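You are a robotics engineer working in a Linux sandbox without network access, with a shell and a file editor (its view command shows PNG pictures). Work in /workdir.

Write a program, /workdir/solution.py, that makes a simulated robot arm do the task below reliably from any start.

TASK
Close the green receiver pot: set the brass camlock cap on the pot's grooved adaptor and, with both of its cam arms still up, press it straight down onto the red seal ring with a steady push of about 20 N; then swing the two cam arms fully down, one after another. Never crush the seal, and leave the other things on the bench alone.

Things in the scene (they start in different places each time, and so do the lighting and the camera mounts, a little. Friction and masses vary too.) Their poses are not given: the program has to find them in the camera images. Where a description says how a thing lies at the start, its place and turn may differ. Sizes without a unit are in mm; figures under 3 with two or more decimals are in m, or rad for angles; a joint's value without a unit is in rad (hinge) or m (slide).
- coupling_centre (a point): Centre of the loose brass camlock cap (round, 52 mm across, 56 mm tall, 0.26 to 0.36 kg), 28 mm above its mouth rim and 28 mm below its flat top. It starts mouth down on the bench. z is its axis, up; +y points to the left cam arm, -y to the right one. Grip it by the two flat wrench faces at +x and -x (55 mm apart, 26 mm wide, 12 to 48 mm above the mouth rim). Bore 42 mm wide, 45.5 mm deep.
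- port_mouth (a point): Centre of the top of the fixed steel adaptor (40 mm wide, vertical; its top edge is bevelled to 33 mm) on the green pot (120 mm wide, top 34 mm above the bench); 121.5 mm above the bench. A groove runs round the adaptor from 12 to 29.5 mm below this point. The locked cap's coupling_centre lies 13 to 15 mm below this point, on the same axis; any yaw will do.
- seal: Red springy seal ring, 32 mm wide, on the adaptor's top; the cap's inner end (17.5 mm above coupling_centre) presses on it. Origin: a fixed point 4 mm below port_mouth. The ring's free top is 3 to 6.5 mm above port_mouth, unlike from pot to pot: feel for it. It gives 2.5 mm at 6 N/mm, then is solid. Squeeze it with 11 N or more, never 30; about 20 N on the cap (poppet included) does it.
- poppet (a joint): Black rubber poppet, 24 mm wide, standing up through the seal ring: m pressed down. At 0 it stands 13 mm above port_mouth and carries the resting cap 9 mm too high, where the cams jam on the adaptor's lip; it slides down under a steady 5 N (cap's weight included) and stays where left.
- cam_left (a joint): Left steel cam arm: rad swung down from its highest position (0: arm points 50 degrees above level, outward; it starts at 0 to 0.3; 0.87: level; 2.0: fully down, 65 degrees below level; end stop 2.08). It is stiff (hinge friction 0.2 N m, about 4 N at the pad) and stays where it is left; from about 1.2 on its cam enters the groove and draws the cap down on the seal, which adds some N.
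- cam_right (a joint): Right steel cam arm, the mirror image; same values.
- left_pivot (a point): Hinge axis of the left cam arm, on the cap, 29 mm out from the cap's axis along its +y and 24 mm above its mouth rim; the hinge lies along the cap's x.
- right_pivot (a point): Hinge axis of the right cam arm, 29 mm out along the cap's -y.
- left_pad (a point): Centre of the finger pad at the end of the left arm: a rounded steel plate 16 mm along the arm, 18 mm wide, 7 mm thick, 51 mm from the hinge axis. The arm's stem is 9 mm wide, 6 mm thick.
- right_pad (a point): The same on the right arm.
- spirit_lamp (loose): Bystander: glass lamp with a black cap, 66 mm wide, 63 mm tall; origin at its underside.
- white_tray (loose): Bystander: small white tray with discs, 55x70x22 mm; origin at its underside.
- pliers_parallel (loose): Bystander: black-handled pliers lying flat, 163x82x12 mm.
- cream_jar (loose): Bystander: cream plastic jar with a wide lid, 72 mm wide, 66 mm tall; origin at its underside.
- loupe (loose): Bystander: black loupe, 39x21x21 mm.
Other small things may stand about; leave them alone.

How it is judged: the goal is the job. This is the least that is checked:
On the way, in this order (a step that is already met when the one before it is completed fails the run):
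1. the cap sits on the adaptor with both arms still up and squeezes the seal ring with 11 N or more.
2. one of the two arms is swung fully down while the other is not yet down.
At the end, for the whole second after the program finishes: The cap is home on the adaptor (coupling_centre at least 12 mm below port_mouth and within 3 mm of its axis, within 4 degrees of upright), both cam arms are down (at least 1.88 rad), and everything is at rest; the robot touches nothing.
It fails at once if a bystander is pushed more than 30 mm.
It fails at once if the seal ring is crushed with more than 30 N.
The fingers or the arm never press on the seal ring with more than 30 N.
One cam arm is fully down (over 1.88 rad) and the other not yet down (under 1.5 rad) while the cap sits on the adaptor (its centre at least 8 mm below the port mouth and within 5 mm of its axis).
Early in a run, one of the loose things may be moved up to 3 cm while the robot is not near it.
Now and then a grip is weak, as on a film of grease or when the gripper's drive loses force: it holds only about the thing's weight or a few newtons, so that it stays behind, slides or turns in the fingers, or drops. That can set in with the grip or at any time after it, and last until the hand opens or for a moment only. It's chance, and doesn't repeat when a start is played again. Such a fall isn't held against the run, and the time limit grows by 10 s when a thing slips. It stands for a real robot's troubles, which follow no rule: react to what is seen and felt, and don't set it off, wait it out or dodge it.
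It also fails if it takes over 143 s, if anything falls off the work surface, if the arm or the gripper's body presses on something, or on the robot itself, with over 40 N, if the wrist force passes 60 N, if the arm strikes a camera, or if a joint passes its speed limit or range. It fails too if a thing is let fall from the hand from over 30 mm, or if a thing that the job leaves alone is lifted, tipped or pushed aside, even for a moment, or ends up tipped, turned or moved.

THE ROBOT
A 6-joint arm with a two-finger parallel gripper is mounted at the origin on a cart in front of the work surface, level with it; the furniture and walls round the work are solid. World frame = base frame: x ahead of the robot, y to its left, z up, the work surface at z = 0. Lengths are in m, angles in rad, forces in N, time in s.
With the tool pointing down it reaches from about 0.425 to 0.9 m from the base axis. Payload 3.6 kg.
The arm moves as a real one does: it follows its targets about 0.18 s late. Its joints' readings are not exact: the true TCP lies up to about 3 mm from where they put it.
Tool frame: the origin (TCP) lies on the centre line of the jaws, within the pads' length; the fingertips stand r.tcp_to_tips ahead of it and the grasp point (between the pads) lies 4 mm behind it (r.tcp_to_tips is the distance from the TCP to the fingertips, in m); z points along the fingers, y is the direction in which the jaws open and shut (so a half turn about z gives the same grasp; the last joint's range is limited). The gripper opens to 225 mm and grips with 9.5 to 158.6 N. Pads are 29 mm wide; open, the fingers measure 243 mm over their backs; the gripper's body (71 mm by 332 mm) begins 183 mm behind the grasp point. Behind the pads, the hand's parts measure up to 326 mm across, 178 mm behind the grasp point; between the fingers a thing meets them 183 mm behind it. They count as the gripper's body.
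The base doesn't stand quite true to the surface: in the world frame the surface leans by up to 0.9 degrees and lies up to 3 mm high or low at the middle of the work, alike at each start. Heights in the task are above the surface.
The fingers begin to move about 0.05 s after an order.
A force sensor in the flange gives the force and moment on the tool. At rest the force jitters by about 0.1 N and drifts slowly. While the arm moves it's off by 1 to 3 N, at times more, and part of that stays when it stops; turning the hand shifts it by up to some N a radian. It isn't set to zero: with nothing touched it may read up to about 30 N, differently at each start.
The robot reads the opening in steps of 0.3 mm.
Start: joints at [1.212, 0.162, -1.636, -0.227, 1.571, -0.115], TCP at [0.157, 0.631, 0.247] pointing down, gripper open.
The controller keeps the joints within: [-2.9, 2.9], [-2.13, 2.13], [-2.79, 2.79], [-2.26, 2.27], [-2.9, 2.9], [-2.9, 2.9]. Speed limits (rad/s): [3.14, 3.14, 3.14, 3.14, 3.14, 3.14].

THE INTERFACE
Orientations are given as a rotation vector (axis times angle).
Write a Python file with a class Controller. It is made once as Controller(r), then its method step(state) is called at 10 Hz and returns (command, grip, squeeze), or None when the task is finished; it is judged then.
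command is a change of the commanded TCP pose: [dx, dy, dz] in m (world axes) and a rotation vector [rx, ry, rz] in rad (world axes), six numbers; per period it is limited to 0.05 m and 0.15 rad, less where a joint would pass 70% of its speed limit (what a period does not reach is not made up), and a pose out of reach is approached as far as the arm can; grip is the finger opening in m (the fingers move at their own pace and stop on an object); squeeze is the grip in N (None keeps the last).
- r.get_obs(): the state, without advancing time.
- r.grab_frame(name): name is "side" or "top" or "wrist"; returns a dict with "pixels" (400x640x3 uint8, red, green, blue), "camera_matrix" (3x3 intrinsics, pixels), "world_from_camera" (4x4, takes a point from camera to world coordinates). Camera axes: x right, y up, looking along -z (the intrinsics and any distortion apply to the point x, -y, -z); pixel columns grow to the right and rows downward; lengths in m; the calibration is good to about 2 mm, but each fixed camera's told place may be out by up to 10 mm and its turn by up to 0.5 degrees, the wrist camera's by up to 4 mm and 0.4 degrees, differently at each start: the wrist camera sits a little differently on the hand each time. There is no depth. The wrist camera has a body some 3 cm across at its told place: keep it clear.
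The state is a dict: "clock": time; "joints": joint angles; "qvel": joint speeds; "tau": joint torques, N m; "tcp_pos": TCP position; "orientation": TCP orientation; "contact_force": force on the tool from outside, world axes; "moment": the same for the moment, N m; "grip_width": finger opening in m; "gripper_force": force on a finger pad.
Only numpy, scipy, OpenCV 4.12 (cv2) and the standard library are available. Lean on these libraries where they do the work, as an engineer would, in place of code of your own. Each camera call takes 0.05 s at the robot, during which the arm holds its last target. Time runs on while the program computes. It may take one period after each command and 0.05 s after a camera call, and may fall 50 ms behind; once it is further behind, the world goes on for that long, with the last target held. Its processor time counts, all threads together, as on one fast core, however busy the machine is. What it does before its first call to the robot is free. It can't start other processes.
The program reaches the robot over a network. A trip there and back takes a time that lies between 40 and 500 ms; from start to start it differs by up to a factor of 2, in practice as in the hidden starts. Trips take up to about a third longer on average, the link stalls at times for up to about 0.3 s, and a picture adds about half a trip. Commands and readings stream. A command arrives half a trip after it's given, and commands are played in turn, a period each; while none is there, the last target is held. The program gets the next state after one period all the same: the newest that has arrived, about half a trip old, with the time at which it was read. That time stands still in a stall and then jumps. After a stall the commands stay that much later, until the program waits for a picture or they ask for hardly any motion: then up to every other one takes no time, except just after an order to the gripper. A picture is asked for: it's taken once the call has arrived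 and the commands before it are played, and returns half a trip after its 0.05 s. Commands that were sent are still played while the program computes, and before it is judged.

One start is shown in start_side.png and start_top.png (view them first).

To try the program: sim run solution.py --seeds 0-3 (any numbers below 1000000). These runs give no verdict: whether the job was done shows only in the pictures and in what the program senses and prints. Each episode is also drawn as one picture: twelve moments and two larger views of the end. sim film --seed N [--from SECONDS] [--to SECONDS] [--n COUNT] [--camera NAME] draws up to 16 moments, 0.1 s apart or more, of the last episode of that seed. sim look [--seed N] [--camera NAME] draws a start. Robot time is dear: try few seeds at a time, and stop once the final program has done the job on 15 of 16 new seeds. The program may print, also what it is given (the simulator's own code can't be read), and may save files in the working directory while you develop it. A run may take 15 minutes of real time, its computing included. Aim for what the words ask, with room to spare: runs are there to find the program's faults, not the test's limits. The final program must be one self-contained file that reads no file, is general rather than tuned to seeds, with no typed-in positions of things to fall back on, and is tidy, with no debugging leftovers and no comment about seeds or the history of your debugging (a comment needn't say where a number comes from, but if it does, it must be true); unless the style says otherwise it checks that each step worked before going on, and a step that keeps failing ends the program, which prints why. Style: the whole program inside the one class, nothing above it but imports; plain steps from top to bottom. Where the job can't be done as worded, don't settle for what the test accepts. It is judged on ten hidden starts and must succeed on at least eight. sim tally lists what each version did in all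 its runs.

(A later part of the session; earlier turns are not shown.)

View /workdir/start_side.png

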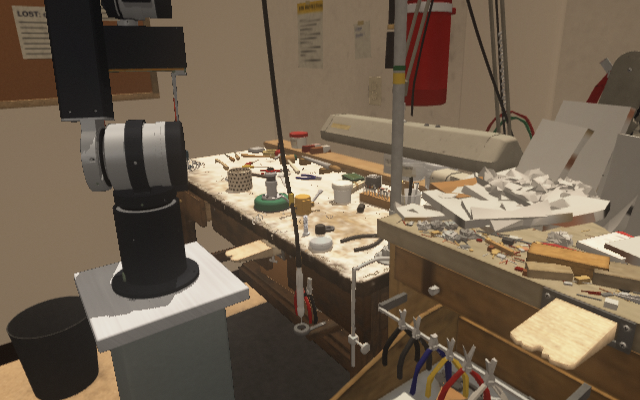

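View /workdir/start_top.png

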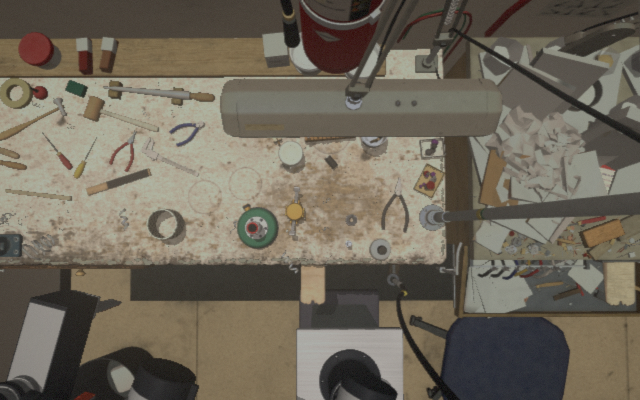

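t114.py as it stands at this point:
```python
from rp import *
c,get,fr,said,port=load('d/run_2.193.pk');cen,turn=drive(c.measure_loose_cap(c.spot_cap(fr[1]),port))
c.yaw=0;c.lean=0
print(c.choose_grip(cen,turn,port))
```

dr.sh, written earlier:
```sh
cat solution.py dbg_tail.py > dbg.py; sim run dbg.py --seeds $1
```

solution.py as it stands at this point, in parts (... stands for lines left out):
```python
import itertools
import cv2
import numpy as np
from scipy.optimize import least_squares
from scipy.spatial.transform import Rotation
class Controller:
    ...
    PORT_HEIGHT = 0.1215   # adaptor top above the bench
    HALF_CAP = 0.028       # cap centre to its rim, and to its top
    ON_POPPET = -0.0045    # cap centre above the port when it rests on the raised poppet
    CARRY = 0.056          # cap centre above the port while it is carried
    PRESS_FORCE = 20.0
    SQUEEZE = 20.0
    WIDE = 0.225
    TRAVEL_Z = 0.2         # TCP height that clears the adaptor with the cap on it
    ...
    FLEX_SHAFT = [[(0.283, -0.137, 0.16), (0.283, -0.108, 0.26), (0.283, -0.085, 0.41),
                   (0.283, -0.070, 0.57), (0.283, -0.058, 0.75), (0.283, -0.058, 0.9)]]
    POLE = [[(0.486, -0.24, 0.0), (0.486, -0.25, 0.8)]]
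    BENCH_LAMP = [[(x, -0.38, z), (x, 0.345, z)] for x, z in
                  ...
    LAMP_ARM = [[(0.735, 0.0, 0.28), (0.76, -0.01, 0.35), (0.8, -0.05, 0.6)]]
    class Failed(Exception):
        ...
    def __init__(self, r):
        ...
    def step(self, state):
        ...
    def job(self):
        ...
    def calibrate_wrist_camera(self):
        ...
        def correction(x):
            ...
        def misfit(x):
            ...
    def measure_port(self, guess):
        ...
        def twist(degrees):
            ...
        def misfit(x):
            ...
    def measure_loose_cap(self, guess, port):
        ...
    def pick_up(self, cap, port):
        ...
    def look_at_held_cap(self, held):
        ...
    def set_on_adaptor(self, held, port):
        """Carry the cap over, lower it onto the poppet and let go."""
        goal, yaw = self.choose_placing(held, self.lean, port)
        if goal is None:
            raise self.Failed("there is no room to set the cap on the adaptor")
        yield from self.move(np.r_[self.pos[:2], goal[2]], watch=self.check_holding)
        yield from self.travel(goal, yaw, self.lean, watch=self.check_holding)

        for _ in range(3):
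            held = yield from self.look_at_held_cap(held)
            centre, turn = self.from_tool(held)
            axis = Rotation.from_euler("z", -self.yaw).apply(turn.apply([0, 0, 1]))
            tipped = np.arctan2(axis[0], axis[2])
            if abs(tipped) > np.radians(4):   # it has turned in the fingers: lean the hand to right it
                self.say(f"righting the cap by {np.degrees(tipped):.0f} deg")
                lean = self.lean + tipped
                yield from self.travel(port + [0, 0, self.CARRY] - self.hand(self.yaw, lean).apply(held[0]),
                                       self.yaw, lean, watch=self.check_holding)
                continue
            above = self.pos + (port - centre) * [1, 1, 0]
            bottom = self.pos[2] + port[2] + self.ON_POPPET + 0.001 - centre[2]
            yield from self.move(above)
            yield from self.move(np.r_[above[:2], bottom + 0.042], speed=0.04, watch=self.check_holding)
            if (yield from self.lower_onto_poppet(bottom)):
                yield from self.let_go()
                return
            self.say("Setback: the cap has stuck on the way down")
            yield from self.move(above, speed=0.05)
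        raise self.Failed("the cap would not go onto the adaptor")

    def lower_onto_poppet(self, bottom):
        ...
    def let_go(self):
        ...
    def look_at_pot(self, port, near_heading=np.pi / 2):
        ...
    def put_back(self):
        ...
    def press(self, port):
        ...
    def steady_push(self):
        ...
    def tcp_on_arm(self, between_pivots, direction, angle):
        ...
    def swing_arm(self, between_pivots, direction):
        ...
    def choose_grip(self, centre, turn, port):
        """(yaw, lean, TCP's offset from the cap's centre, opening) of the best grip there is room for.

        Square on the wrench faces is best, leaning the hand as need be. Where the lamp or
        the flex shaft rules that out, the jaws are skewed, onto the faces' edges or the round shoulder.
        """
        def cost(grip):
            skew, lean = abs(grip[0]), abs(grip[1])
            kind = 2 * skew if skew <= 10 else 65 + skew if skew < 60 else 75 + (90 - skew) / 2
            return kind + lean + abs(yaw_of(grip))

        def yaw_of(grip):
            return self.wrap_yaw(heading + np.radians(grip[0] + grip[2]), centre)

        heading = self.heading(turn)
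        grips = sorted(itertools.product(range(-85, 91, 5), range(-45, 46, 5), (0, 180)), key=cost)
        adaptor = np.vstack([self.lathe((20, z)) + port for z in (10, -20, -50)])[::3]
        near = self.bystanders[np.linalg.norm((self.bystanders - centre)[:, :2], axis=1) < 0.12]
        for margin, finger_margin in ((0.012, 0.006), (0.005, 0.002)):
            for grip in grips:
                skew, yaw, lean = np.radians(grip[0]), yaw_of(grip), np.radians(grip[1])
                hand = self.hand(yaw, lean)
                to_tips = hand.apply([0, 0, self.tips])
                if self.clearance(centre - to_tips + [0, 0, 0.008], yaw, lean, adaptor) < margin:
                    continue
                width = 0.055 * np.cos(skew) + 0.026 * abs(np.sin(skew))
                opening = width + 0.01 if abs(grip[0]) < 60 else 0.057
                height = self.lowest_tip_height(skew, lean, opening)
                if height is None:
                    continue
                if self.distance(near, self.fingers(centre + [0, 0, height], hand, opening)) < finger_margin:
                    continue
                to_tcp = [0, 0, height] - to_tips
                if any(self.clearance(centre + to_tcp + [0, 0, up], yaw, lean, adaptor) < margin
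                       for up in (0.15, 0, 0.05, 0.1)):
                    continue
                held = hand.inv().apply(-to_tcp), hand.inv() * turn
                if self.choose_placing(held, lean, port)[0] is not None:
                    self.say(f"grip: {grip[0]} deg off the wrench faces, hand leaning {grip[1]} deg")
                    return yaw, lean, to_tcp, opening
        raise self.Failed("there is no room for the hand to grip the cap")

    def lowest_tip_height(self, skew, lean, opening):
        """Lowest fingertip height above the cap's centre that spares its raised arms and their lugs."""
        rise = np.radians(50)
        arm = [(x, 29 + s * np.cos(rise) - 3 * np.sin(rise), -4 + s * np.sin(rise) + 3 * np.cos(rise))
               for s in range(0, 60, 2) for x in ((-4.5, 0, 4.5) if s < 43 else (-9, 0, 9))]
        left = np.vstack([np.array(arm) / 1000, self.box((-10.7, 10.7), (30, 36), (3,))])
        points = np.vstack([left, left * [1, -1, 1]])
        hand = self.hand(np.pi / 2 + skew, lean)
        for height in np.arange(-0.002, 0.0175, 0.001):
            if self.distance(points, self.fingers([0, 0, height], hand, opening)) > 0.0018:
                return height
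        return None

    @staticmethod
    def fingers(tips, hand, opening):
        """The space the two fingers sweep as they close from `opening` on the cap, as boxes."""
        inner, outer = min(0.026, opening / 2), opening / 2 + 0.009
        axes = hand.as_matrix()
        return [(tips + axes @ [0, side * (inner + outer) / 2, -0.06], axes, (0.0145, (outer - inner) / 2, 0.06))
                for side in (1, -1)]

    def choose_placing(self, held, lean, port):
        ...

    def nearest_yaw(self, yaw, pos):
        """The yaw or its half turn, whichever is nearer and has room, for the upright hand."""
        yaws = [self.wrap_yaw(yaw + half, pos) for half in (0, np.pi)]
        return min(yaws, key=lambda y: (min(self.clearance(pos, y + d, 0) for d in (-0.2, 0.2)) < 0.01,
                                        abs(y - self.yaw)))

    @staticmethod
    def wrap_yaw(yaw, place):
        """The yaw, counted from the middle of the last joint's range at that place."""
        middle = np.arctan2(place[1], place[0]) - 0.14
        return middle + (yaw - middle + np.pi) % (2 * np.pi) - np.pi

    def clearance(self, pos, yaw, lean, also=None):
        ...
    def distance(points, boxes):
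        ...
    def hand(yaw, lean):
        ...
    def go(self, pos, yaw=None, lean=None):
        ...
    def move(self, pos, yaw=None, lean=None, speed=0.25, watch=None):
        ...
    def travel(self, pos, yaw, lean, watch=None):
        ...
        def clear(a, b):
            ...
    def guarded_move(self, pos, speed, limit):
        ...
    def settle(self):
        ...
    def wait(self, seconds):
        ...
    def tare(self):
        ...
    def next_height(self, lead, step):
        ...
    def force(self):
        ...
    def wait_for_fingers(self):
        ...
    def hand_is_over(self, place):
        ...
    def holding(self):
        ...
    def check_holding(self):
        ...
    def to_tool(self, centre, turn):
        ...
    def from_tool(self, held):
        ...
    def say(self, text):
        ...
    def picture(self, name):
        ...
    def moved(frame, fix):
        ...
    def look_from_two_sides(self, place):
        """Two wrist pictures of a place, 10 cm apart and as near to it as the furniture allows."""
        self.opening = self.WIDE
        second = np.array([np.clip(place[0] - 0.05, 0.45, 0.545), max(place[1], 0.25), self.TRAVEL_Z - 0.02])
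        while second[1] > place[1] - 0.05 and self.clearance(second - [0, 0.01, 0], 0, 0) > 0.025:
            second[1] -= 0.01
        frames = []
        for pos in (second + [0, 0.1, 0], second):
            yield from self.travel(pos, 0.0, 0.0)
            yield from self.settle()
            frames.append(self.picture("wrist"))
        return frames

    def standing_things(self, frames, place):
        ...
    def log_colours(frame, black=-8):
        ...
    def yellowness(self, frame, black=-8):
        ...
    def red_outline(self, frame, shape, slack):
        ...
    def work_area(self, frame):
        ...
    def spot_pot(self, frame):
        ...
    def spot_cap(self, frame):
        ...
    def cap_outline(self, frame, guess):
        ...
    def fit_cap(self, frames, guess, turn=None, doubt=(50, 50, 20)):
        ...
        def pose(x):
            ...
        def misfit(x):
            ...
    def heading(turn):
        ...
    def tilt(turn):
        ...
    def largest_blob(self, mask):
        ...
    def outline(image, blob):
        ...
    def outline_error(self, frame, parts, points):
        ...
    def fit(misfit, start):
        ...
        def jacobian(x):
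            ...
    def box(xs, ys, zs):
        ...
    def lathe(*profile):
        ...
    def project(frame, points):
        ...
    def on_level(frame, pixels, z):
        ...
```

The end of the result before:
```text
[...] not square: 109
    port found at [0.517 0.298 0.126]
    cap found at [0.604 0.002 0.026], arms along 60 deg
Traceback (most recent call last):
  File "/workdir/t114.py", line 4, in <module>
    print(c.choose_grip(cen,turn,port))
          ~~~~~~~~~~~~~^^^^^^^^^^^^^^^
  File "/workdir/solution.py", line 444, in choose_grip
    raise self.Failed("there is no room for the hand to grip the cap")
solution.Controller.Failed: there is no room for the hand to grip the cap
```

```bash
cd /workdir && sed -i 's/range(-45, 46, 5)/range(-40, 41, 5)/' solution.py && cp solution.py sol_v_prev.py && cat > e5.py <<'E'
exec(open('ed.py').read())
between("""                height = self.lowest_tip_height(""","""                if any(self.clearance(centre + to_tcp + [0, 0, up]""","""                tips = self.tip_place(skew, lean, opening)
                if tips is None:
                    continue
                tips = Rotation.from_euler("z", yaw).apply(tips)
                if self.distance(near, self.fingers(centre + tips, hand, opening)) < finger_margin:
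                    continue
                to_tcp = tips - to_tips
""")
between("    def lowest_tip_height","    @staticmethod\n    def fingers",'''    def tip_place(self, skew, lean, opening):
        """Where the fingertips go, as (ahead, 0, up) from the cap's centre; None if nowhere will do.

        They go as low as they can while sparing the raised arms and their lugs, and the pads must
        still cover 4.5 mm of what they close on: the wrench faces' edges or the round shoulder.
        """
        rise = np.radians(50)
        arm = [(x, 29 + s * np.cos(rise) - 3 * np.sin(rise), -4 + s * np.sin(rise) + 3 * np.cos(rise))
               for s in range(0, 60, 2) for x in ((-4.5, 0, 4.5) if s < 43 else (-9, 0, 9))]
        left = np.vstack([np.array(arm) / 1000, self.box((-10.7, 10.7), (30, 36), (3,))])
        spared = Rotation.from_euler("z", -np.pi / 2 - skew).apply(np.vstack([left, left * [1, -1, 1]]))
        edge = max(30.4 * np.sin(abs(skew) - np.radians(25)), 0)
        gripped = self.box((-edge, edge), (0,), (15.5,)) if abs(skew) < 1 else self.box((0,), (0,), (18.5,))
        hand = self.hand(0, lean)
        for ahead in (0, 0.004, -0.004, 0.008, -0.008):
            places = (np.array([ahead, 0, up]) for up in np.arange(-0.002, 0.025, 0.001))
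            tips = next(p for p in places if self.distance(spared, self.fingers(p, hand, opening)) > 0.0018
                        or p[2] > 0.0235)
            across, _, beyond = hand.inv().apply(gripped - tips).T
            if np.all((np.abs(across) < 0.0115) & (beyond < -0.0013)):
                return tips
        return None

''')
save()
E
python3 e5.py; OMP_NUM_THREADS=1 python3 t_plan2.py 10 v| tail -12; python3 t114.py
cat > th.py <<'E'
import numpy as np
from solution import Controller
class Rr: tcp_to_tips=.008
c=Controller(Rr())
for sk in (0,10,20,30,40,50,55,60,65,70,75,80,85,90):
    s=np.radians(sk);op=.055*np.cos(s)+.026*np.sin(s)+.01 if sk<60 else .057
    print(sk,[ (lambda h:None if h is None else (round(h[0]*1000),round(h[2]*1000)))(c.tip_place(s,np.radians(l),op)) for l in (0,10,20,25,30,35,40)])
E
python3 th.py
```

```text
[  4.      0.477   0.328   0.641   0.016 131.338] there is no room for the hand to grip the cap
[  4.      0.477   0.328   0.638   0.015 111.024] there is no room for the hand to grip the cap
2 of 700 max cpu 0.5
(-15, 0) [ 0.  0. -2.] (-15, -5) [ 0.  0. -2.] (-15, -5) [ 0.  0. -2.] (-15, 15) [ 0.  0. -2.] (15, 20) [ 0.  0. -2.] (-15, 30) [ 0.  0. -2.] (-20, 0) [ 0.  0. -2.] (-20, -5) [ 0.  0. -2.] (-20, 5) [ 0.  0. -2.] (-20, 30) [ 0.  0. -2.] (-25, 0) [ 0.  0. -2.] (-25, 5) [ 0.  0. -2.] (-25, 15) [ 0.  0. -2.] (-30, 5) [ 0.  0. -2.] (-30, 10) [ 0.  0. -2.] (-35, 0) [ 0.  0. -2.] (40, 35) [ 3. -3.  3.] (40, 35) [ 3. -3.  3.] (45, 35) [ 3. -2.  7.] (45, 35) [ 3. -3.  7.] (60, 5) [ 0.  0. 16.] (-60, 5) [ 0.  0. 16.] (-60, 5) [ 0.  0. 16.] (-60, 10) [ 0.  0. 17.] (60, 35) [ 3. -3. 14.] (60, 35) [ 3. -3. 14.] (60, 35) [ 3. -3. 14.] (-65, 0) [ 0.  0. 16.] (-65, 0) [ 0.  0. 16.] (-65, 0) [ 0.  0. 16.] (-65, 35) [ 3. -3. 18.] (-65, 35) [ 3. -3. 18.] (-70, 0) [ 0.  0. 17.] (-70, 0) [ 0.  0. 17.] (-70, 5) [ 4.  0. 17.] (-70, -5) [-4.  1. 17.] (-70, 30) [ 6. -6. 16.] (-75, 0) [ 0.  0. 17.] (-75, 0) [ 0.  0. 17.] (-75, 0) [ 0.  0.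 17.] (75, 0) [ 0.  0. 17.] (-75, 0) [ 0.  0. 17.] (-75, 0) [ 0.  0. 17.] (-75, 5) [ 4. -0. 17.] (75, 5) [ 4. -0. 17.] (75, 20) [ 6. -6. 19.] (75, 30) [ 6. -5. 21.] (-75, 35) [ 5. -6. 21.] (80, 0) [ 0.  0. 15.] (80, 0) [ 0.  0. 15.] (-80, 0) [ 0.  0. 15.] (-80, 0) [ 0.  0. 15.] (-80, 0) [ 0.  0. 15.] (-80, 0) [ 0.  0. 15.] (-80, 0) [ 0.  0. 15.] (-80, 10) [ 0.  0. 17.] (-80, -10) [ 0.  0. 17.] (-80, 20) [ 8. -2. 19.] (80, 35) [ 6. -5. 21.] (-85, 0) [ 0.  0. 15.] (85, 0) [ 0.  0. 15.] (-85, 0) [ 0.  0. 15.] (-85, 0) [ 0.  0. 15.] (-85, -5) [ 0.  0. 15.] (-85, -5) [ 0.  0. 15.] (-85, 10) [ 0.  0. 16.] (-85, -10) [ 0.  0. 16.] (-85, 15) [ 0.  0. 17.] (-85, 15) [ 0.  0. 17.] (-85, 15) [ 0.  0. 17.] (85, 30) [ 6. -5. 21.] (90, 0) [ 0.  0. 14.] (90, 0) [ 0.  0. 14.] (90, 0) [ 0.  0. 14.] (90, 0) [ 0.  0. 14.] (90, 0) [ 0.  0. 14.] (90, 0) [ 0.  0. 14.] (90, 0) [ 0.  0. 14.] (90, 0) [ 0.  0. 14.] (90, 0) [ 0.  0. 14.] (90, 0) [ 0.  0. 14.] (90, 0) [ 0.  0. 14.] (90, 0) [ 0.  0. 14.] (90, 0) [ 0.  0. 14.] (90, 0) [ 0.  0. 14.] (90, 0) [ 0.  0. 14.] (90, 0) [ 0.  0. 14.] (90, 0) [ 0.  0. 14.] (90, 0) [ 0.  0. 14.] (90, 0) [ 0.  0. 14.] (90, -5) [ 0.  0. 14.] (90, 5) [ 0.  0. 14.] (90, -5) [ 0.  0. 14.] (90, -5) [ 0.  0. 14.] (90, -5) [ 0.  0. 14.] (90, -5) [ 0.  0. 14.] (90, -5) [ 0.  0. 14.] (90, -5) [ 0.  0. 14.] (90, -5) [ 0.  0. 14.] (90, -5) [ 0.  0. 14.] (90, 10) [ 0.  0. 15.] (90, 10) [ 0.  0. 15.] (90, 10) [ 0.  0. 15.] (90, 10) [ 0.  0. 15.] (90, 15) [ 0.  0. 15.] (90, 20) [ 0.  0. 16.] (90, 20) [ 0.  0. 16.] (90, 20) [ 0.  0. 16.] (90, 20) [ 0.  0. 16.] (90, 20) [ 0.  0. 16.] (90, 20) [ 0.  0. 16.] (90, 20) [ 0.  0. 16.] (90, 20) [ 0.  0. 16.] (90, 20) [ 0.  0. 16.] (90, 20) [ 0.  0. 16.] (90, 20) [ 0.  0. 16.] (90, -30) [-3.  3. 14.] (90, -30) [-3.  3. 14.] 
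not square: 118
    port found at [0.517 0.298 0.126]
    cap found at [0.604 0.002 0.026], arms along 60 deg
    grip: 75 deg off the wrench faces, hand leaning 35 deg
(np.float64(-0.7826925640405826), np.float64(0.6108652381980153), array([ 0.0024, -0.0024,  0.0276]), 0.057)
0 [(0, -2), (0, -2), (0, -2), (0, -2), (0, -2), (0, -2), (0, -2)]
10 [(0, -2), (0, -2), (0, -2), (0, -2), (0, -2), (0, -2), (0, -2)]
20 [(0, -2), (0, -2), (0, -2), (0, -2), (0, -2), (0, -2), (0, 0)]
30 [(0, -2), (0, -2), (0, -2), (0, -2), (0, -2), (0, 0), (0, 8)]
40 [(0, 4), (0, 6), (0, 7), (0, 8), (0, 8), (4, 3), (4, 10)]
50 [None, None, None, None, None, (8, 5), (8, 8)]
55 [None, None, None, None, None, None, None]
60 [(0, 15), (0, 17), (4, 13), (4, 12), (4, 13), (4, 14), (4, 16)]
65 [(0, 16), (4, 16), (4, 16), (4, 17), (4, 17), (4, 18), (4, 19)]
70 [(0, 17), (4, 17), (8, 15), (8, 15), (8, 16), (8, 17), (8, 18)]
75 [(0, 17), (8, 16), (8, 19), (8, 20), (8, 21), (8, 21), (8, 21)]
80 [(0, 15), (0, 17), (8, 19), (8, 19), (8, 20), (8, 21), (8, 23)]
85 [(0, 15), (0, 16), (8, 18), (8, 19), (8, 21), (8, 22), (8, 23)]
90 [(0, 14), (0, 15), (0, 16), (0, 16), (4, 19), (8, 22), (8, 22)]
```

```bash
cd /workdir && python3 -m pyflakes solution.py; bash dr.sh 114,113 2>&1 | cut -c1-150
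```

```text
seed 114: ran (92.61 s, 0.65 s of it while the program computed)
  peaks (forces smoothed over 0.04 s; joint_speed as a share of its limit): {'wrist_N': 22.47, 'joint_speed': 0.28}
  printed:
       8.0 s  port found at [0.517 0.298 0.127]
      13.5 s  cap found at [0.603 0.002 0.025], arms along 60 deg
      13.5 s  grip: 75 deg off the wrench faces, hand leaning 35 deg
      25.2 s  cap picked up
      45.2 s  cap seen [ -1.    0.9 -10. ] mm from the port, tilted 1.2 deg
      65.3 s  pressed with 18.6 N, cap top 11.2 mm above the port
      75.8 s  arm swung to 2.13 rad, pushing back with 5.4 N
      87.0 s  arm swung to 2.10 rad, pushing back with 7.5 N
      90.2 s  cap seen [ -0.3   0.4 -17.3] mm from the port, tilted 1.0 deg
      90.2 s  cap locked
    dump 2.193
seed 113: ran (80.15 s, 0.53 s of it while the program computed)
  peaks (forces smoothed over 0.04 s; joint_speed as a share of its limit): {'wrist_N': 19.81, 'joint_speed': 0.26}
  printed:
       7.0 s  port found at [0.536 0.363 0.127]
      11.7 s  cap found at [0.571 0.191 0.028], arms along 65 deg
      11.7 s  grip: 90 deg off the wrench faces, hand leaning 0 deg
      21.8 s  cap picked up
      37.8 s  cap seen [ -0.7   0.3 -11.1] mm from the port, tilted 1.2 deg
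      53.4 s  pressed with 17.1 N, cap top 11.2 mm above the port
      63.8 s  arm swung to 2.13 rad, pushing back with 5.5 N
      74.6 s  arm swung to 2.12 rad, pushing back with 7.4 N
      77.9 s  cap seen [ -0.3   0.4 -18.1] mm from the port, tilted 1.1 deg
      77.9 s  cap locked
    dump -7.820
seed 113 drawn, picture: /workdir/pics/film_42_113.png
seed 114 drawn, picture: /workdir/pics/film_42_114.png
2 run
```

```bash
cd /workdir && sed -i 's/if abs(tipped) > np.radians(4): /if abs(tipped) > np.radians(6): /' solution.py && awk 'length>120{print "LONG "FNR}' solution.py; sed -n 1,60p solution.py; sed -n 186,262p solution.py; sed -n 308,365p solution.py; sed -n 400,475p solution.py
```

```text
import itertools

import cv2
import numpy as np
from scipy.optimize import least_squares
from scipy.spatial.transform import Rotation


class Controller:
    """Sets the camlock cap on the pot, presses it home and swings its arms down.

    The job is the generator `job`; every `yield` is one control period.
    A hand pose is (position, yaw, lean): yaw is the heading of the tool's x axis,
    lean its tilt about the jaw axis. A cap pose is (centre, Rotation).
    """

    PORT_HEIGHT = 0.1215   # adaptor top above the bench
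    HALF_CAP = 0.028       # cap centre to its rim, and to its top
    ON_POPPET = -0.0045    # cap centre above the port when it rests on the raised poppet
    CARRY = 0.056          # cap centre above the port while it is carried
    PRESS_FORCE = 20.0
    SQUEEZE = 20.0
    WIDE = 0.225
    TRAVEL_Z = 0.2         # TCP height that clears the adaptor with the cap on it

    # Fixed furniture of the workcell that the arm must keep clear of, as polylines.
    FLEX_SHAFT = [[(0.283, -0.137, 0.16), (0.283, -0.108, 0.26), (0.283, -0.085, 0.41),
                   (0.283, -0.070, 0.57), (0.283, -0.058, 0.75), (0.283, -0.058, 0.9)]]
    POLE = [[(0.486, -0.24, 0.0), (0.486, -0.25, 0.8)]]
    BENCH_LAMP = [[(x, -0.38, z), (x, 0.345, z)] for x, z in
                  [(0.69, 0.185), (0.69, 0.23), (0.69, 0.275), (0.74, 0.275), (0.79, 0.275)]]
    LAMP_ARM = [[(0.735, 0.0, 0.28), (0.76, -0.01, 0.35), (0.8, -0.05, 0.6)]]

    class Failed(Exception):
        """A step did not work."""

    def __init__(self, r):
        self.r = r
        self.tips = r.tcp_to_tips
        self.opening, self.squeeze = self.WIDE, self.SQUEEZE
        self.release = 0.07           # opening that frees the cap
        self.camera_fix = np.eye(4)   # correction of the wrist camera's told pose
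        self.force_zero, self.sag = np.zeros(3), np.zeros(3)
        self.picked_at = None         # hand pose at which the cap is gripped
        self.round_pot = self.bystanders = np.empty((0, 3))   # points in things that stand on the bench
        self.furniture = np.vstack([
            np.linspace(a, b, int(np.linalg.norm(np.subtract(a, b)) / 0.015) + 2)
            for line in self.FLEX_SHAFT + self.POLE + self.BENCH_LAMP + self.LAMP_ARM
            for a, b in zip(line, line[1:])])
        self.steps = self.job()

    def step(self, state):
        self.state = state
        try:
            return list(next(self.steps)), self.opening, self.squeeze
        except StopIteration:
            return None
        except self.Failed as why:
            print(f"Stopped: {why}")
            return None
        return centre, turn

    def pick_up(self, cap, port):
        """Grip the cap and lift it a little. Returns its pose in the tool frame."""
        centre, turn = cap
        yaw, lean, to_tcp, opening = self.choose_grip(centre, turn, port)

        # Look again from just above, then go down round it.
        self.opening = 0.085
        yield from self.travel(centre + to_tcp + [0, 0, 0.15], yaw, lean)
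        self.picked_at = centre + to_tcp, yaw, lean
        yield from self.move(centre + to_tcp + [0, 0, 0.065])
        yield from self.tare()
        centre, turn = self.fit_cap([self.picture("wrist")], centre, turn, (20, 0.01, 0.01))
        if np.linalg.norm(centre - cap[0]) > 0.008:
            raise self.Failed("the cap has moved since the grip was chosen")
        grasp = centre + to_tcp - self.sag
        self.opening = self.release = opening
        yield from self.move(grasp + [0, 0, 0.055], speed=0.1)
        if not (yield from self.guarded_move(grasp, 0.05, 10)):
            raise self.Failed("the fingers met something on the way down to the cap")

        self.opening = 0.04
        yield from self.wait_for_fingers()
        self.check_holding()

        # Lift a little and see whether it came along.
        held = self.to_tool(centre, turn)
        yield from self.move(grasp + [0, 0, 0.02], speed=0.06)
        held = yield from self.look_at_held_cap(held)
        lifted, turn = self.from_tool(held)
        if lifted[2] - centre[2] < 0.014 or self.tilt(turn) > 6:
            yield from self.move(self.pos - [0, 0, max(lifted[2] - centre[2] - 0.003, 0)], speed=0.04)
            raise self.Failed("the cap has slipped in the fingers")
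        self.say("cap picked up")
        return held

    def look_at_held_cap(self, held):
        """The cap's pose in the tool frame, seen afresh."""
        yield from self.settle()
        self.check_holding()
        expected, turn = self.from_tool(held)
        frames = [self.picture("wrist")]
        centre, seen_turn = self.fit_cap(frames, expected, turn, (10, 10, 2))
        if abs(centre[2] - expected[2]) < 0.005:   # within what one picture can tell: keep the known height
            centre, seen_turn = self.fit_cap(frames, expected, turn, (10, 0.01, 2))
        return self.to_tool(centre, seen_turn)

    def set_on_adaptor(self, held, port):
        """Carry the cap over, lower it onto the poppet and let go."""
        goal, yaw = self.choose_placing(held, self.lean, port)
        if goal is None:
            raise self.Failed("there is no room to set the cap on the adaptor")
        yield from self.move(np.r_[self.pos[:2], goal[2]], watch=self.check_holding)
        yield from self.travel(goal, yaw, self.lean, watch=self.check_holding)

        for _ in range(3):
            held = yield from self.look_at_held_cap(held)
            centre, turn = self.from_tool(held)
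            axis = Rotation.from_euler("z", -self.yaw).apply(turn.apply([0, 0, 1]))
            tipped = np.arctan2(axis[0], axis[2])
            if abs(tipped) > np.radians(6):   # it has turned in the fingers: lean the hand to right it
                self.say(f"righting the cap by {np.degrees(tipped):.0f} deg")
                lean = self.lean + tipped
                yield from self.travel(port + [0, 0, self.CARRY] - self.hand(self.yaw, lean).apply(held[0]),
                                       self.yaw, lean, watch=self.check_holding)
                continue
            above = self.pos + (port - centre) * [1, 1, 0]
            bottom = self.pos[2] + port[2] + self.ON_POPPET + 0.001 - centre[2]
            yield from self.move(above)
            yield from self.move(np.r_[above[:2], bottom + 0.042], speed=0.04, watch=self.check_holding)
            if (yield from self.lower_onto_poppet(bottom)):
                yield from self.let_go()
                return
            self.say("Setback: the cap has stuck on the way down")
            yield from self.move(above, speed=0.05)
        raise self.Failed("the cap would not go onto the adaptor")
            yield from self.move(pos + [0, 0, 0.03])
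            yield from self.tare()
            yield from self.guarded_move(pos, 0.015, 6)
        yield from self.let_go()

    def press(self, port):
        """Push on the cap's flat top with the closed fingertips. Returns the top's height.

        The force is read late, and the joints stick and jump when inched under load. So the seal
        is first felt for lightly, and the full push is one smooth stroke, repeated deeper if weak.
        """
        self.opening = 0.0
        yield from self.wait_for_fingers()
        raised = port + [0, 0, self.ON_POPPET + self.HALF_CAP + self.tips]
        yield from self.move(raised + [0, 0, 0.005], speed=0.08)
        yield from self.tare()

        # Push the poppet down until the seal is felt.
        yield from self.move(raised - [0, 0, 0.003], speed=0.012)
        while self.force()[2] < 5.5:
            if self.pos[2] < raised[2] - 0.019:
                raise self.Failed("the seal was not felt")
            yield self.go(np.r_[self.pos[:2], self.next_height(lead=0.0015, step=0.0005)])
        push = (yield from self.steady_push()) - 3   # less the drag of the poppet, which now stays down

        # The push grows by about 3 N/mm while the ring gives, and by 6.5 N/mm once only the arm does.
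        for _ in range(5):
            bottom = self.pos - [0, 0, np.interp(push, (7, 12, 19), (0.0027, 0.0011, 0))]
            yield from self.move(bottom + [0, 0, 0.016], speed=0.06)
            yield from self.wait(0.3)
            yield from self.move(bottom, speed=0.018)
            push = yield from self.steady_push()
            if push > self.PRESS_FORCE - 3:   # the cap's weight adds 3 N
                break
        else:
            raise self.Failed("the push would not build up")
        yield from self.wait(1.0)

        top_z = self.state["tcp_pos"][2] - self.tips
        self.say(f"pressed with {push:.1f} N, cap top {1000 * (top_z - port[2]):.1f} mm above the port")
        yield from self.move(self.pos + [0, 0, 0.03], speed=0.06)
        if top_z > port[2] + 0.0195:
            raise self.Failed("the cap has stuck above the seal")
        return top_z

    def steady_push(self):
        """The downward push, once the late readings have caught up and stopped changing."""
        yield from self.wait(0.9)
        pushes = {}
        for _ in range(25):
            pushes[self.state["clock"]] = self.force()[2]
            latest = list(pushes.values())[-4:]
            if len(latest) == 4 and np.ptp(latest) < 0.6 and latest[-1] > 4:
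                break
            yield np.zeros(6)
        return np.mean(latest)

    def tcp_on_arm(self, between_pivots, direction, angle):
        return reached > 2.0 and push > 2

    # ----------------------------------------------------------------- planning

    def choose_grip(self, centre, turn, port):
        """(yaw, lean, TCP's offset from the cap's centre, opening) of the best grip there is room for.

        Square on the wrench faces is best, leaning the hand as need be. Where the lamp or
        the flex shaft rules that out, the jaws are skewed, onto the faces' edges or the round shoulder.
        """
        def cost(grip):
            skew, lean = abs(grip[0]), abs(grip[1])
            kind = 2 * skew if skew <= 10 else 65 + skew if skew < 60 else 75 + (90 - skew) / 2
            return kind + lean + abs(yaw_of(grip))

        def yaw_of(grip):
            return self.wrap_yaw(heading + np.radians(grip[0] + grip[2]), centre)

        heading = self.heading(turn)
        grips = sorted(itertools.product(range(-85, 91, 5), range(-40, 41, 5), (0, 180)), key=cost)
        adaptor = np.vstack([self.lathe((20, z)) + port for z in (10, -20, -50)])[::3]
        near = self.bystanders[np.linalg.norm((self.bystanders - centre)[:, :2], axis=1) < 0.12]
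        for margin, finger_margin in ((0.012, 0.006), (0.005, 0.002)):
            for grip in grips:
                skew, yaw, lean = np.radians(grip[0]), yaw_of(grip), np.radians(grip[1])
                hand = self.hand(yaw, lean)
                to_tips = hand.apply([0, 0, self.tips])
                if self.clearance(centre - to_tips + [0, 0, 0.008], yaw, lean, adaptor) < margin:
                    continue
                width = 0.055 * np.cos(skew) + 0.026 * abs(np.sin(skew))
                opening = width + 0.01 if abs(grip[0]) < 60 else 0.057
                tips = self.tip_place(skew, lean, opening)
                if tips is None:
                    continue
                tips = Rotation.from_euler("z", yaw).apply(tips)
                if self.distance(near, self.fingers(centre + tips, hand, opening)) < finger_margin:
                    continue
                to_tcp = tips - to_tips
                if any(self.clearance(centre + to_tcp + [0, 0, up], yaw, lean, adaptor) < margin
                       for up in (0.15, 0, 0.05, 0.1)):
                    continue
                held = hand.inv().apply(-to_tcp), hand.inv() * turn
                if self.choose_placing(held, lean, port)[0] is not None:
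                    self.say(f"grip: {grip[0]} deg off the wrench faces, hand leaning {grip[1]} deg")
                    return yaw, lean, to_tcp, opening
        raise self.Failed("there is no room for the hand to grip the cap")

    def tip_place(self, skew, lean, opening):
        """Where the fingertips go, as (ahead, 0, up) from the cap's centre; None if nowhere will do.

        They go as low as they can while sparing the raised arms and their lugs, and the pads must
        still cover 4.5 mm of what they close on: the wrench faces' edges or the round shoulder.
        """
        rise = np.radians(50)
        arm = [(x, 29 + s * np.cos(rise) - 3 * np.sin(rise), -4 + s * np.sin(rise) + 3 * np.cos(rise))
               for s in range(0, 60, 2) for x in ((-4.5, 0, 4.5) if s < 43 else (-9, 0, 9))]
        left = np.vstack([np.array(arm) / 1000, self.box((-10.7, 10.7), (30, 36), (3,))])
        spared = Rotation.from_euler("z", -np.pi / 2 - skew).apply(np.vstack([left, left * [1, -1, 1]]))
        edge = max(30.4 * np.sin(abs(skew) - np.radians(25)), 0)
        gripped = self.box((-edge, edge), (0,), (15.5,)) if abs(skew) < 1 else self.box((0,), (0,), (18.5,))
        hand = self.hand(0, lean)
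        for ahead in (0, 0.004, -0.004, 0.008, -0.008):
            places = (np.array([ahead, 0, up]) for up in np.arange(-0.002, 0.025, 0.001))
            tips = next(p for p in places if self.distance(spared, self.fingers(p, hand, opening)) > 0.0018
                        or p[2] > 0.0235)
            across, _, beyond = hand.inv().apply(gripped - tips).T
            if np.all((np.abs(across) < 0.0115) & (beyond < -0.0013)):
                return tips
        return None

    @staticmethod
    def fingers(tips, hand, opening):
        """The space the two fingers sweep as they close from `opening` on the cap, as boxes."""
        inner, outer = min(0.026, opening / 2), opening / 2 + 0.009
        axes = hand.as_matrix()
        return [(tips + axes @ [0, side * (inner + outer) / 2, -0.06], axes, (0.0145, (outer - inner) / 2, 0.06))
```

```bash
cd /workdir && python3 - <<'E'
import pickle,glob,numpy as np
for fn in glob.glob('d/old/run_*.pk')+glob.glob('d/old2/run_*.pk')+glob.glob('d/run_*.pk'):
    fr,log,said=pickle.load(open(fn,'rb'))
    g=[(l[0]['gripper_force']) for l in log if l[4]==.04 and 'wait_for' not in l[3]]
    if g: print(fn,len(g),np.round([min(g),np.median(g)],1))
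fr,log,said=pickle.load(open('d/old/run_3.007.pk','rb'))
for l in log:
    if l[4]==.04 and l[0]['clock']<30: print('%.1f z %.1f w %.1f g %.1f'%(l[0]['clock'],l[0]['tcp_pos'][2]*1000,l[0]['grip_width']*1000,l[0]['gripper_force']),(l[0]['contact_force']-l[2]).round(1),l[3])
print(said[:14])
E
```

```text
d/old/run_6.846.pk 122 [20. 20.]
d/old/run_-3.482.pk 250 [19.9 20. ]
d/old/run_5.339.pk 135 [20. 20.]
d/old/run_3.007.pk 166 [ 0. 20.]
d/old/run_-7.897.pk 135 [20. 20.]
d/old/run_-7.364.pk 153 [20. 20.]
d/old/run_0.826.pk 134 [18.7 18.9]
d/old/run_-17.977.pk 138 [19.9 19.9]
d/old2/run_5.980.pk 159 [20. 20.]
d/old2/run_-3.482.pk 160 [19.8 19.8]
d/old2/run_-7.897.pk 137 [20. 20.]
d/old2/run_7.547.pk 498 [20. 20.]
d/run_-7.897.pk 136 [20. 20.]
d/run_-7.820.pk 130 [20. 20.]
d/run_2.193.pk 149 [20. 20.]
d/run_7.547.pk 158 [20. 20.]
22.1 z 52.4 w 59.0 g 0.0 [ 0.1 -0.1 -0.2] pick_up/wait_for_fingers
22.1 z 52.4 w 59.0 g 0.0 [ 0.1 -0.1 -0.3] pick_up/wait_for_fingers
22.2 z 52.4 w 59.0 g 0.0 [ 0.2  0.1 -0. ] pick_up/wait_for_fingers
22.4 z 52.3 w 59.0 g 0.0 [ 0.2 -0.1 -0.2] pick_up/wait_for_fingers
22.5 z 52.3 w 59.0 g 0.0 [ 0.   0.  -0.2] pick_up/wait_for_fingers
22.6 z 52.3 w 59.0 g 0.0 [-0.1 -0.  -0.2] pick_up/wait_for_fingers
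22.7 z 52.3 w 58.7 g 0.0 [-0.2  0.1 -0.1] pick_up/wait_for_fingers
22.8 z 52.3 w 51.2 g 20.2 [0.9 0.1 0.1] pick_up/wait_for_fingers
22.9 z 52.3 w 51.2 g 20.0 [ 0.  -0.1 -0.2] pick_up/wait_for_fingers
23.0 z 52.3 w 51.2 g 20.0 [ 0.1 -0.1 -0. ] pick_up/wait_for_fingers
23.1 z 52.3 w 51.2 g 20.0 [ 0.1 -0.  -0.1] pick_up/move
23.2 z 52.3 w 51.2 g 20.0 [-0.  -0.2 -0.2] pick_up/move
23.3 z 52.3 w 51.2 g 20.0 [ 0.2 -0.2  0.1] pick_up/move
23.4 z 52.3 w 51.2 g 20.0 [ 0.3 -0.2 -0.2] pick_up/move
23.5 z 52.3 w 51.2 g 20.0 [ 0.1 -0.1 -0.1] pick_up/move
23.6 z 52.3 w 51.2 g 20.0 [ 0.1 -0.1  0. ] pick_up/move
23.7 z 52.3 w 51.2 g 20.0 [ 0.1 -0.1 -0. ] pick_up/move
23.8 z 52.3 w 51.2 g 20.0 [ 0.1 -0.2  0. ] pick_up/look_at_held_cap/settle
23.9 z 52.3 w 51.2 g 20.0 [ 0.  -0.4 -0.1] pick_up/look_at_held_cap/settle
24.0 z 52.1 w 51.2 g 20.0 [0.8 0.9 0.7] pick_up/look_at_held_cap/settle
24.1 z 52.2 w 51.2 g 20.0 [-1.  -0.5 -4.4] pick_up/look_at_held_cap/settle
24.2 z 59.3 w 50.1 g 20.0 [-0.7 -0.7 -2.6] pick_up/look_at_held_cap/settle
24.3 z 66.2 w 42.9 g 0.0 [-1.3  0.6  0.5] pick_up/look_at_held_cap/settle
24.4 z 69.4 w 40.4 g 0.0 [ 0.1  0.2 -0.4] pick_up/look_at_held_cap/settle
24.5 z 70.9 w 40.2 g 0.0 [ 0.2  0.2 -0.9] pick_up/look_at_held_cap/settle
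24.6 z 71.4 w 39.9 g 0.0 [ 0.2 -0.1 -0.6] pick_up/look_at_held_cap/settle
24.6 z 71.9 w 39.9 g 0.0 [ 0.  -0.1 -0.9] pick_up/look_at_held_cap/settle
24.8 z 72.1 w 39.9 g 0.0 [ 0.1  0.  -0.7] pick_up/look_at_held_cap/settle
24.9 z 72.2 w 39.9 g 0.0 [ 0.2 -0.1 -0.8] pick_up/look_at_held_cap/settle
[(0.0, 'camera correction [-1.14  3.72  0.8  -0.23 -0.14 -0.19], misfit 0.20 px'), (8.1, 'port at [0.429  0.2781 0.1236], ring radius 15.0 mm, twist 0.64, misfit 0.23 px'), (13.925, 'cap at [0.5863 0.2031 0.0294], heading 72.4, tilt 0.0, misfit 0.27 px'), (13.925, 'grip: 90 deg off the wrench faces, lean 0 deg, tips 15 mm above the centre'), (18.025, 'cap at [0.5865 0.2031 0.0294], heading 72.6, tilt 0.0, misfit 0.30 px'), (23.1167, 'closed to 51.2 mm with 20.0 N'), (24.9917, 'the cap is not in the fingers; trying again'), (41.275, 'cap at [0.5831 0.2003 0.0296], heading 72.1, tilt 0.0, misfit 0.27 px'), (41.275, 'grip: 90 deg off the wrench faces, lean 0 deg, tips 15 mm above the centre'), (45.3917, 'cap at [0.5834 0.2004 0.0296], heading 72.1, tilt 0.0, misfit 0.29 px'), (50.6667, 'closed to 51.2 mm with 20.0 N'), (52.5, 'cap at [0.5831 0.2005 0.048 ], heading 72.2, tilt 0.9, misfit 0.35 px'), (52.5, 'cap at [0.5835 0.2004 0.0495], heading 72.3, tilt 0.5, misfit 0.35 px'), (52.5, 'in hand: shifted [0.2 0.1 0. ] mm')]
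```

```bash
cd /workdir && cat > e6.py <<'E'
exec(open('ed.py').read())
between("""            places = (np.array([ahead""","""        return None

    @staticmethod
    def fingers""","""            for up in np.arange(-0.002, 0.0235, 0.001):
                tips = np.array([ahead, 0, up])
                if self.distance(spared, self.fingers(tips, hand, opening)) > 0.0018:
                    across, _, beyond = hand.inv().apply(gripped - tips).T
                    if np.all((np.abs(across) < 0.0115) & (beyond < -0.0013)):
                        return tips
                    break
""")
rep("""        if lifted[2] - centre[2] < 0.014 or self.tilt(turn) > 6:
""","""        weak = self.state["gripper_force"] < self.SQUEEZE / 2
        if weak or lifted[2] - centre[2] < 0.014 or self.tilt(turn) > 6:
""")
rep('"the cap has slipped in the fingers"','"the grip on the cap is not firm"')
rep("""        self.opening, self.squeeze = self.WIDE, self.SQUEEZE
""","""        self.opening = self.WIDE
""")
rep("self.opening, self.squeeze\n","self.opening, self.SQUEEZE\n")
rep("""        gripped = self.box((-edge, edge), (0,), (15.5,)) if abs(skew) < 1 else""","""        on_faces = abs(skew) < np.radians(58)
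        gripped = self.box((-edge, edge), (0,), (15.5,)) if on_faces else""")
save()
E
python3 e6.py; grep -n "self.squeeze" solution.py; python3 -m pyflakes solution.py; OMP_NUM_THREADS=1 python3 t_plan2.py 10 | tail -5; sim run solution.py --seeds 200-203 2>&1 | cut -c1-160 | tee f1.txt
```

```text
[  4.      0.477   0.328   0.641   0.016 131.338] there is no room for the hand to grip the cap
[  4.      0.477   0.328   0.638   0.015 111.024] there is no room for the hand to grip the cap
2 of 700 max cpu 0.5

not square: 118
seed 200: ran (88.78 s, 0.5 s of it while the program computed)
  peaks (forces smoothed over 0.04 s; joint_speed as a share of its limit): {'wrist_N': 21.82, 'joint_speed': 0.39}
  printed:
       7.7 s  port found at [0.602 0.23  0.126]
      13.0 s  cap found at [0.429 0.135 0.029], arms along 84 deg
      13.0 s  grip: 0 deg off the wrench faces, hand leaning 0 deg
      24.6 s  cap picked up
      42.8 s  cap seen [ -0.7   0.1 -10.8] mm from the port, tilted 1.2 deg
      62.2 s  pressed with 18.4 N, cap top 10.7 mm above the port
      72.6 s  arm swung to 2.13 rad, pushing back with 5.6 N
      83.6 s  arm swung to 2.10 rad, pushing back with 10.0 N
      86.7 s  cap seen [ -0.1   0.4 -17.9] mm from the port, tilted 0.6 deg
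      86.7 s  cap locked
seed 201: ran (86.16 s, 0.47 s of it while the program computed)
  peaks (forces smoothed over 0.04 s; joint_speed as a share of its limit): {'wrist_N': 21.74, 'joint_speed': 0.37}
  printed:
       7.4 s  port found at [0.565 0.298 0.126]
      12.3 s  cap found at [0.504 0.172 0.029], arms along 120 deg
      12.3 s  grip: 0 deg off the wrench faces, hand leaning 0 deg
      23.1 s  cap picked up
      40.5 s  cap seen [ -0.9   0.8 -10.5] mm from the port, tilted 0.8 deg
      59.5 s  pressed with 18.4 N, cap top 11.1 mm above the port
      70.0 s  arm swung to 2.13 rad, pushing back with 5.6 N
      80.8 s  arm swung to 2.11 rad, pushing back with 8.7 N
      84.0 s  cap seen [ -0.1   0.4 -17. ] mm from the port, tilted 0.6 deg
      84.0 s  cap locked
seed 202: ran (85.0 s, 0.57 s of it while the program computed)
  peaks (forces smoothed over 0.04 s; joint_speed as a share of its limit): {'wrist_N': 22.55, 'joint_speed': 0.43}
  printed:
       7.2 s  port found at [0.452 0.332 0.126]
      12.0 s  cap found at [0.454 0.229 0.031], arms along 180 deg
      12.0 s  grip: 0 deg off the wrench faces, hand leaning 0 deg
      22.6 s  cap picked up
      42.2 s  cap seen [-0.6  0.7 -8.8] mm from the port, tilted 1.1 deg
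      57.9 s  pressed with 19.4 N, cap top 11.4 mm above the port
      68.4 s  arm swung to 2.13 rad, pushing back with 5.3 N
      79.3 s  arm swung to 2.11 rad, pushing back with 8.0 N
      82.6 s  cap seen [ -0.4   0.4 -16.4] mm from the port, tilted 1.1 deg
      82.6 s  cap locked
seed 203: ran (94.82 s, 0.48 s of it while the program computed)
  peaks (forces smoothed over 0.04 s; joint_speed as a share of its limit): {'wrist_N': 20.52, 'joint_speed': 0.48}
  printed:
       8.7 s  port found at [0.525 0.252 0.126]
      14.6 s  cap found at [0.504 0.021 0.026], arms along 153 deg
      14.6 s  grip: 0 deg off the wrench faces, hand leaning 10 deg
      27.4 s  cap picked up
      49.6 s  cap seen [ -1.4   0.6 -11.6] mm from the port, tilted 0.6 deg
      67.1 s  pressed with 17.5 N, cap top 11.4 mm above the port
      77.6 s  arm swung to 2.12 rad, pushing back with 3.8 N
      88.9 s  arm swung to 2.10 rad, pushing back with 10.3 N
      92.4 s  cap seen [ -0.4   0.2 -17.3] mm from the port, tilted 0.6 deg
      92.4 s  cap locked
seed 200 drawn, picture: /workdir/pics/film_46_200.png
seed 201 drawn, picture: /workdir/pics/film_46_201.png
seed 202 drawn, picture: /workdir/pics/film_46_202.png
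seed 203 drawn, picture: /workdir/pics/film_46_203.png
4 run
```

```bash
cd /workdir && sim run solution.py --seeds 204-207 2>&1 | cut -c1-160 | tee f2.txt
```

```text
seed 204: ran (90.44 s, 0.46 s of it while the program computed)
  peaks (forces smoothed over 0.04 s; joint_speed as a share of its limit): {'wrist_N': 20.5, 'joint_speed': 0.39}
  printed:
       7.6 s  port found at [0.443 0.349 0.127]
      12.6 s  cap found at [0.473 0.008 0.025], arms along 82 deg
      12.6 s  grip: -5 deg off the wrench faces, hand leaning 5 deg
      25.4 s  cap picked up
      46.3 s  cap seen [ -0.8   0.3 -11.1] mm from the port, tilted 0.3 deg
      63.1 s  pressed with 17.3 N, cap top 11.0 mm above the port
      73.6 s  arm swung to 2.13 rad, pushing back with 5.2 N
      84.5 s  arm swung to 2.12 rad, pushing back with 5.9 N
      88.0 s  cap seen [ -0.9   0.3 -17.7] mm from the port, tilted 0.7 deg
      88.0 s  cap locked
seed 205: ran (85.47 s, 0.3 s of it while the program computed)
  peaks (forces smoothed over 0.04 s; joint_speed as a share of its limit): {'wrist_N': 19.88, 'joint_speed': 0.37}
  printed:
       7.6 s  port found at [0.605 0.291 0.124]
      12.8 s  cap found at [0.441 0.177 0.029], arms along 72 deg
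      12.8 s  grip: 0 deg off the wrench faces, hand leaning 0 deg
      24.1 s  cap picked up
      42.8 s  cap seen [-0.7  0.1 -7.9] mm from the port, tilted 0.8 deg
      58.5 s  pressed with 17.1 N, cap top 12.3 mm above the port
      69.0 s  arm swung to 2.13 rad, pushing back with 5.3 N
      80.0 s  arm swung to 2.12 rad, pushing back with 5.3 N
      83.2 s  cap seen [ -0.5  -0.5 -15.2] mm from the port, tilted 0.9 deg
      83.2 s  cap locked
seed 206: ran (109.87 s, 0.78 s of it while the program computed)
  peaks (forces smoothed over 0.04 s; joint_speed as a share of its limit): {'wrist_N': 21.74, 'joint_speed': 0.2}
  printed:
       8.1 s  port found at [0.475 0.338 0.124]
      13.8 s  cap found at [0.652 0.121 0.028], arms along 82 deg
      13.8 s  grip: -80 deg off the wrench faces, hand leaning 5 deg
      25.3 s  Setback: the cap is not in the fingers
      33.4 s  cap found at [0.651 0.12  0.029], arms along 84 deg
      33.4 s  grip: -85 deg off the wrench faces, hand leaning 5 deg
      45.2 s  cap picked up
      64.9 s  cap seen [-0.5 -0.5 -6. ] mm from the port, tilted 1.4 deg
      81.9 s  pressed with 18.5 N, cap top 12.3 mm above the port
      92.6 s  arm swung to 2.13 rad, pushing back with 5.2 N
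     103.9 s  arm swung to 2.12 rad, pushing back with 5.6 N
     107.4 s  cap seen [ -0.1  -0.2 -13.6] mm from the port, tilted 1.7 deg
     107.4 s  cap locked
seed 207: ran (88.51 s, 0.43 s of it while the program computed)
  peaks (forces smoothed over 0.04 s; joint_speed as a share of its limit): {'wrist_N': 22.59, 'joint_speed': 0.41}
  printed:
       7.9 s  port found at [0.504 0.287 0.125]
      13.5 s  cap found at [0.434 0.155 0.03 ], arms along 130 deg
      13.5 s  grip: 0 deg off the wrench faces, hand leaning 0 deg
      25.0 s  cap picked up
      44.4 s  cap seen [-0.8  0.5 -8. ] mm from the port, tilted 1.4 deg
      61.0 s  pressed with 19.2 N, cap top 12.2 mm above the port
      71.9 s  arm swung to 2.13 rad, pushing back with 5.4 N
      82.9 s  arm swung to 2.11 rad, pushing back with 8.9 N
      86.2 s  cap seen [  0.1   0.3 -14.8] mm from the port, tilted 1.4 deg
      86.2 s  cap locked
seed 204 drawn, picture: /workdir/pics/film_50_204.png
seed 205 drawn, picture: /workdir/pics/film_50_205.png
seed 206 drawn, picture: /workdir/pics/film_50_206.png
seed 207 drawn, picture: /workdir/pics/film_50_207.png
4 run
```

```bash
cd /workdir && sim film --seed 206 --from 23.2 --to 25.6 --n 12 --camera wrist
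```

```text
picture: /workdir/pics/part_4_206.png
```

View /workdir/pics/part_4_206.png

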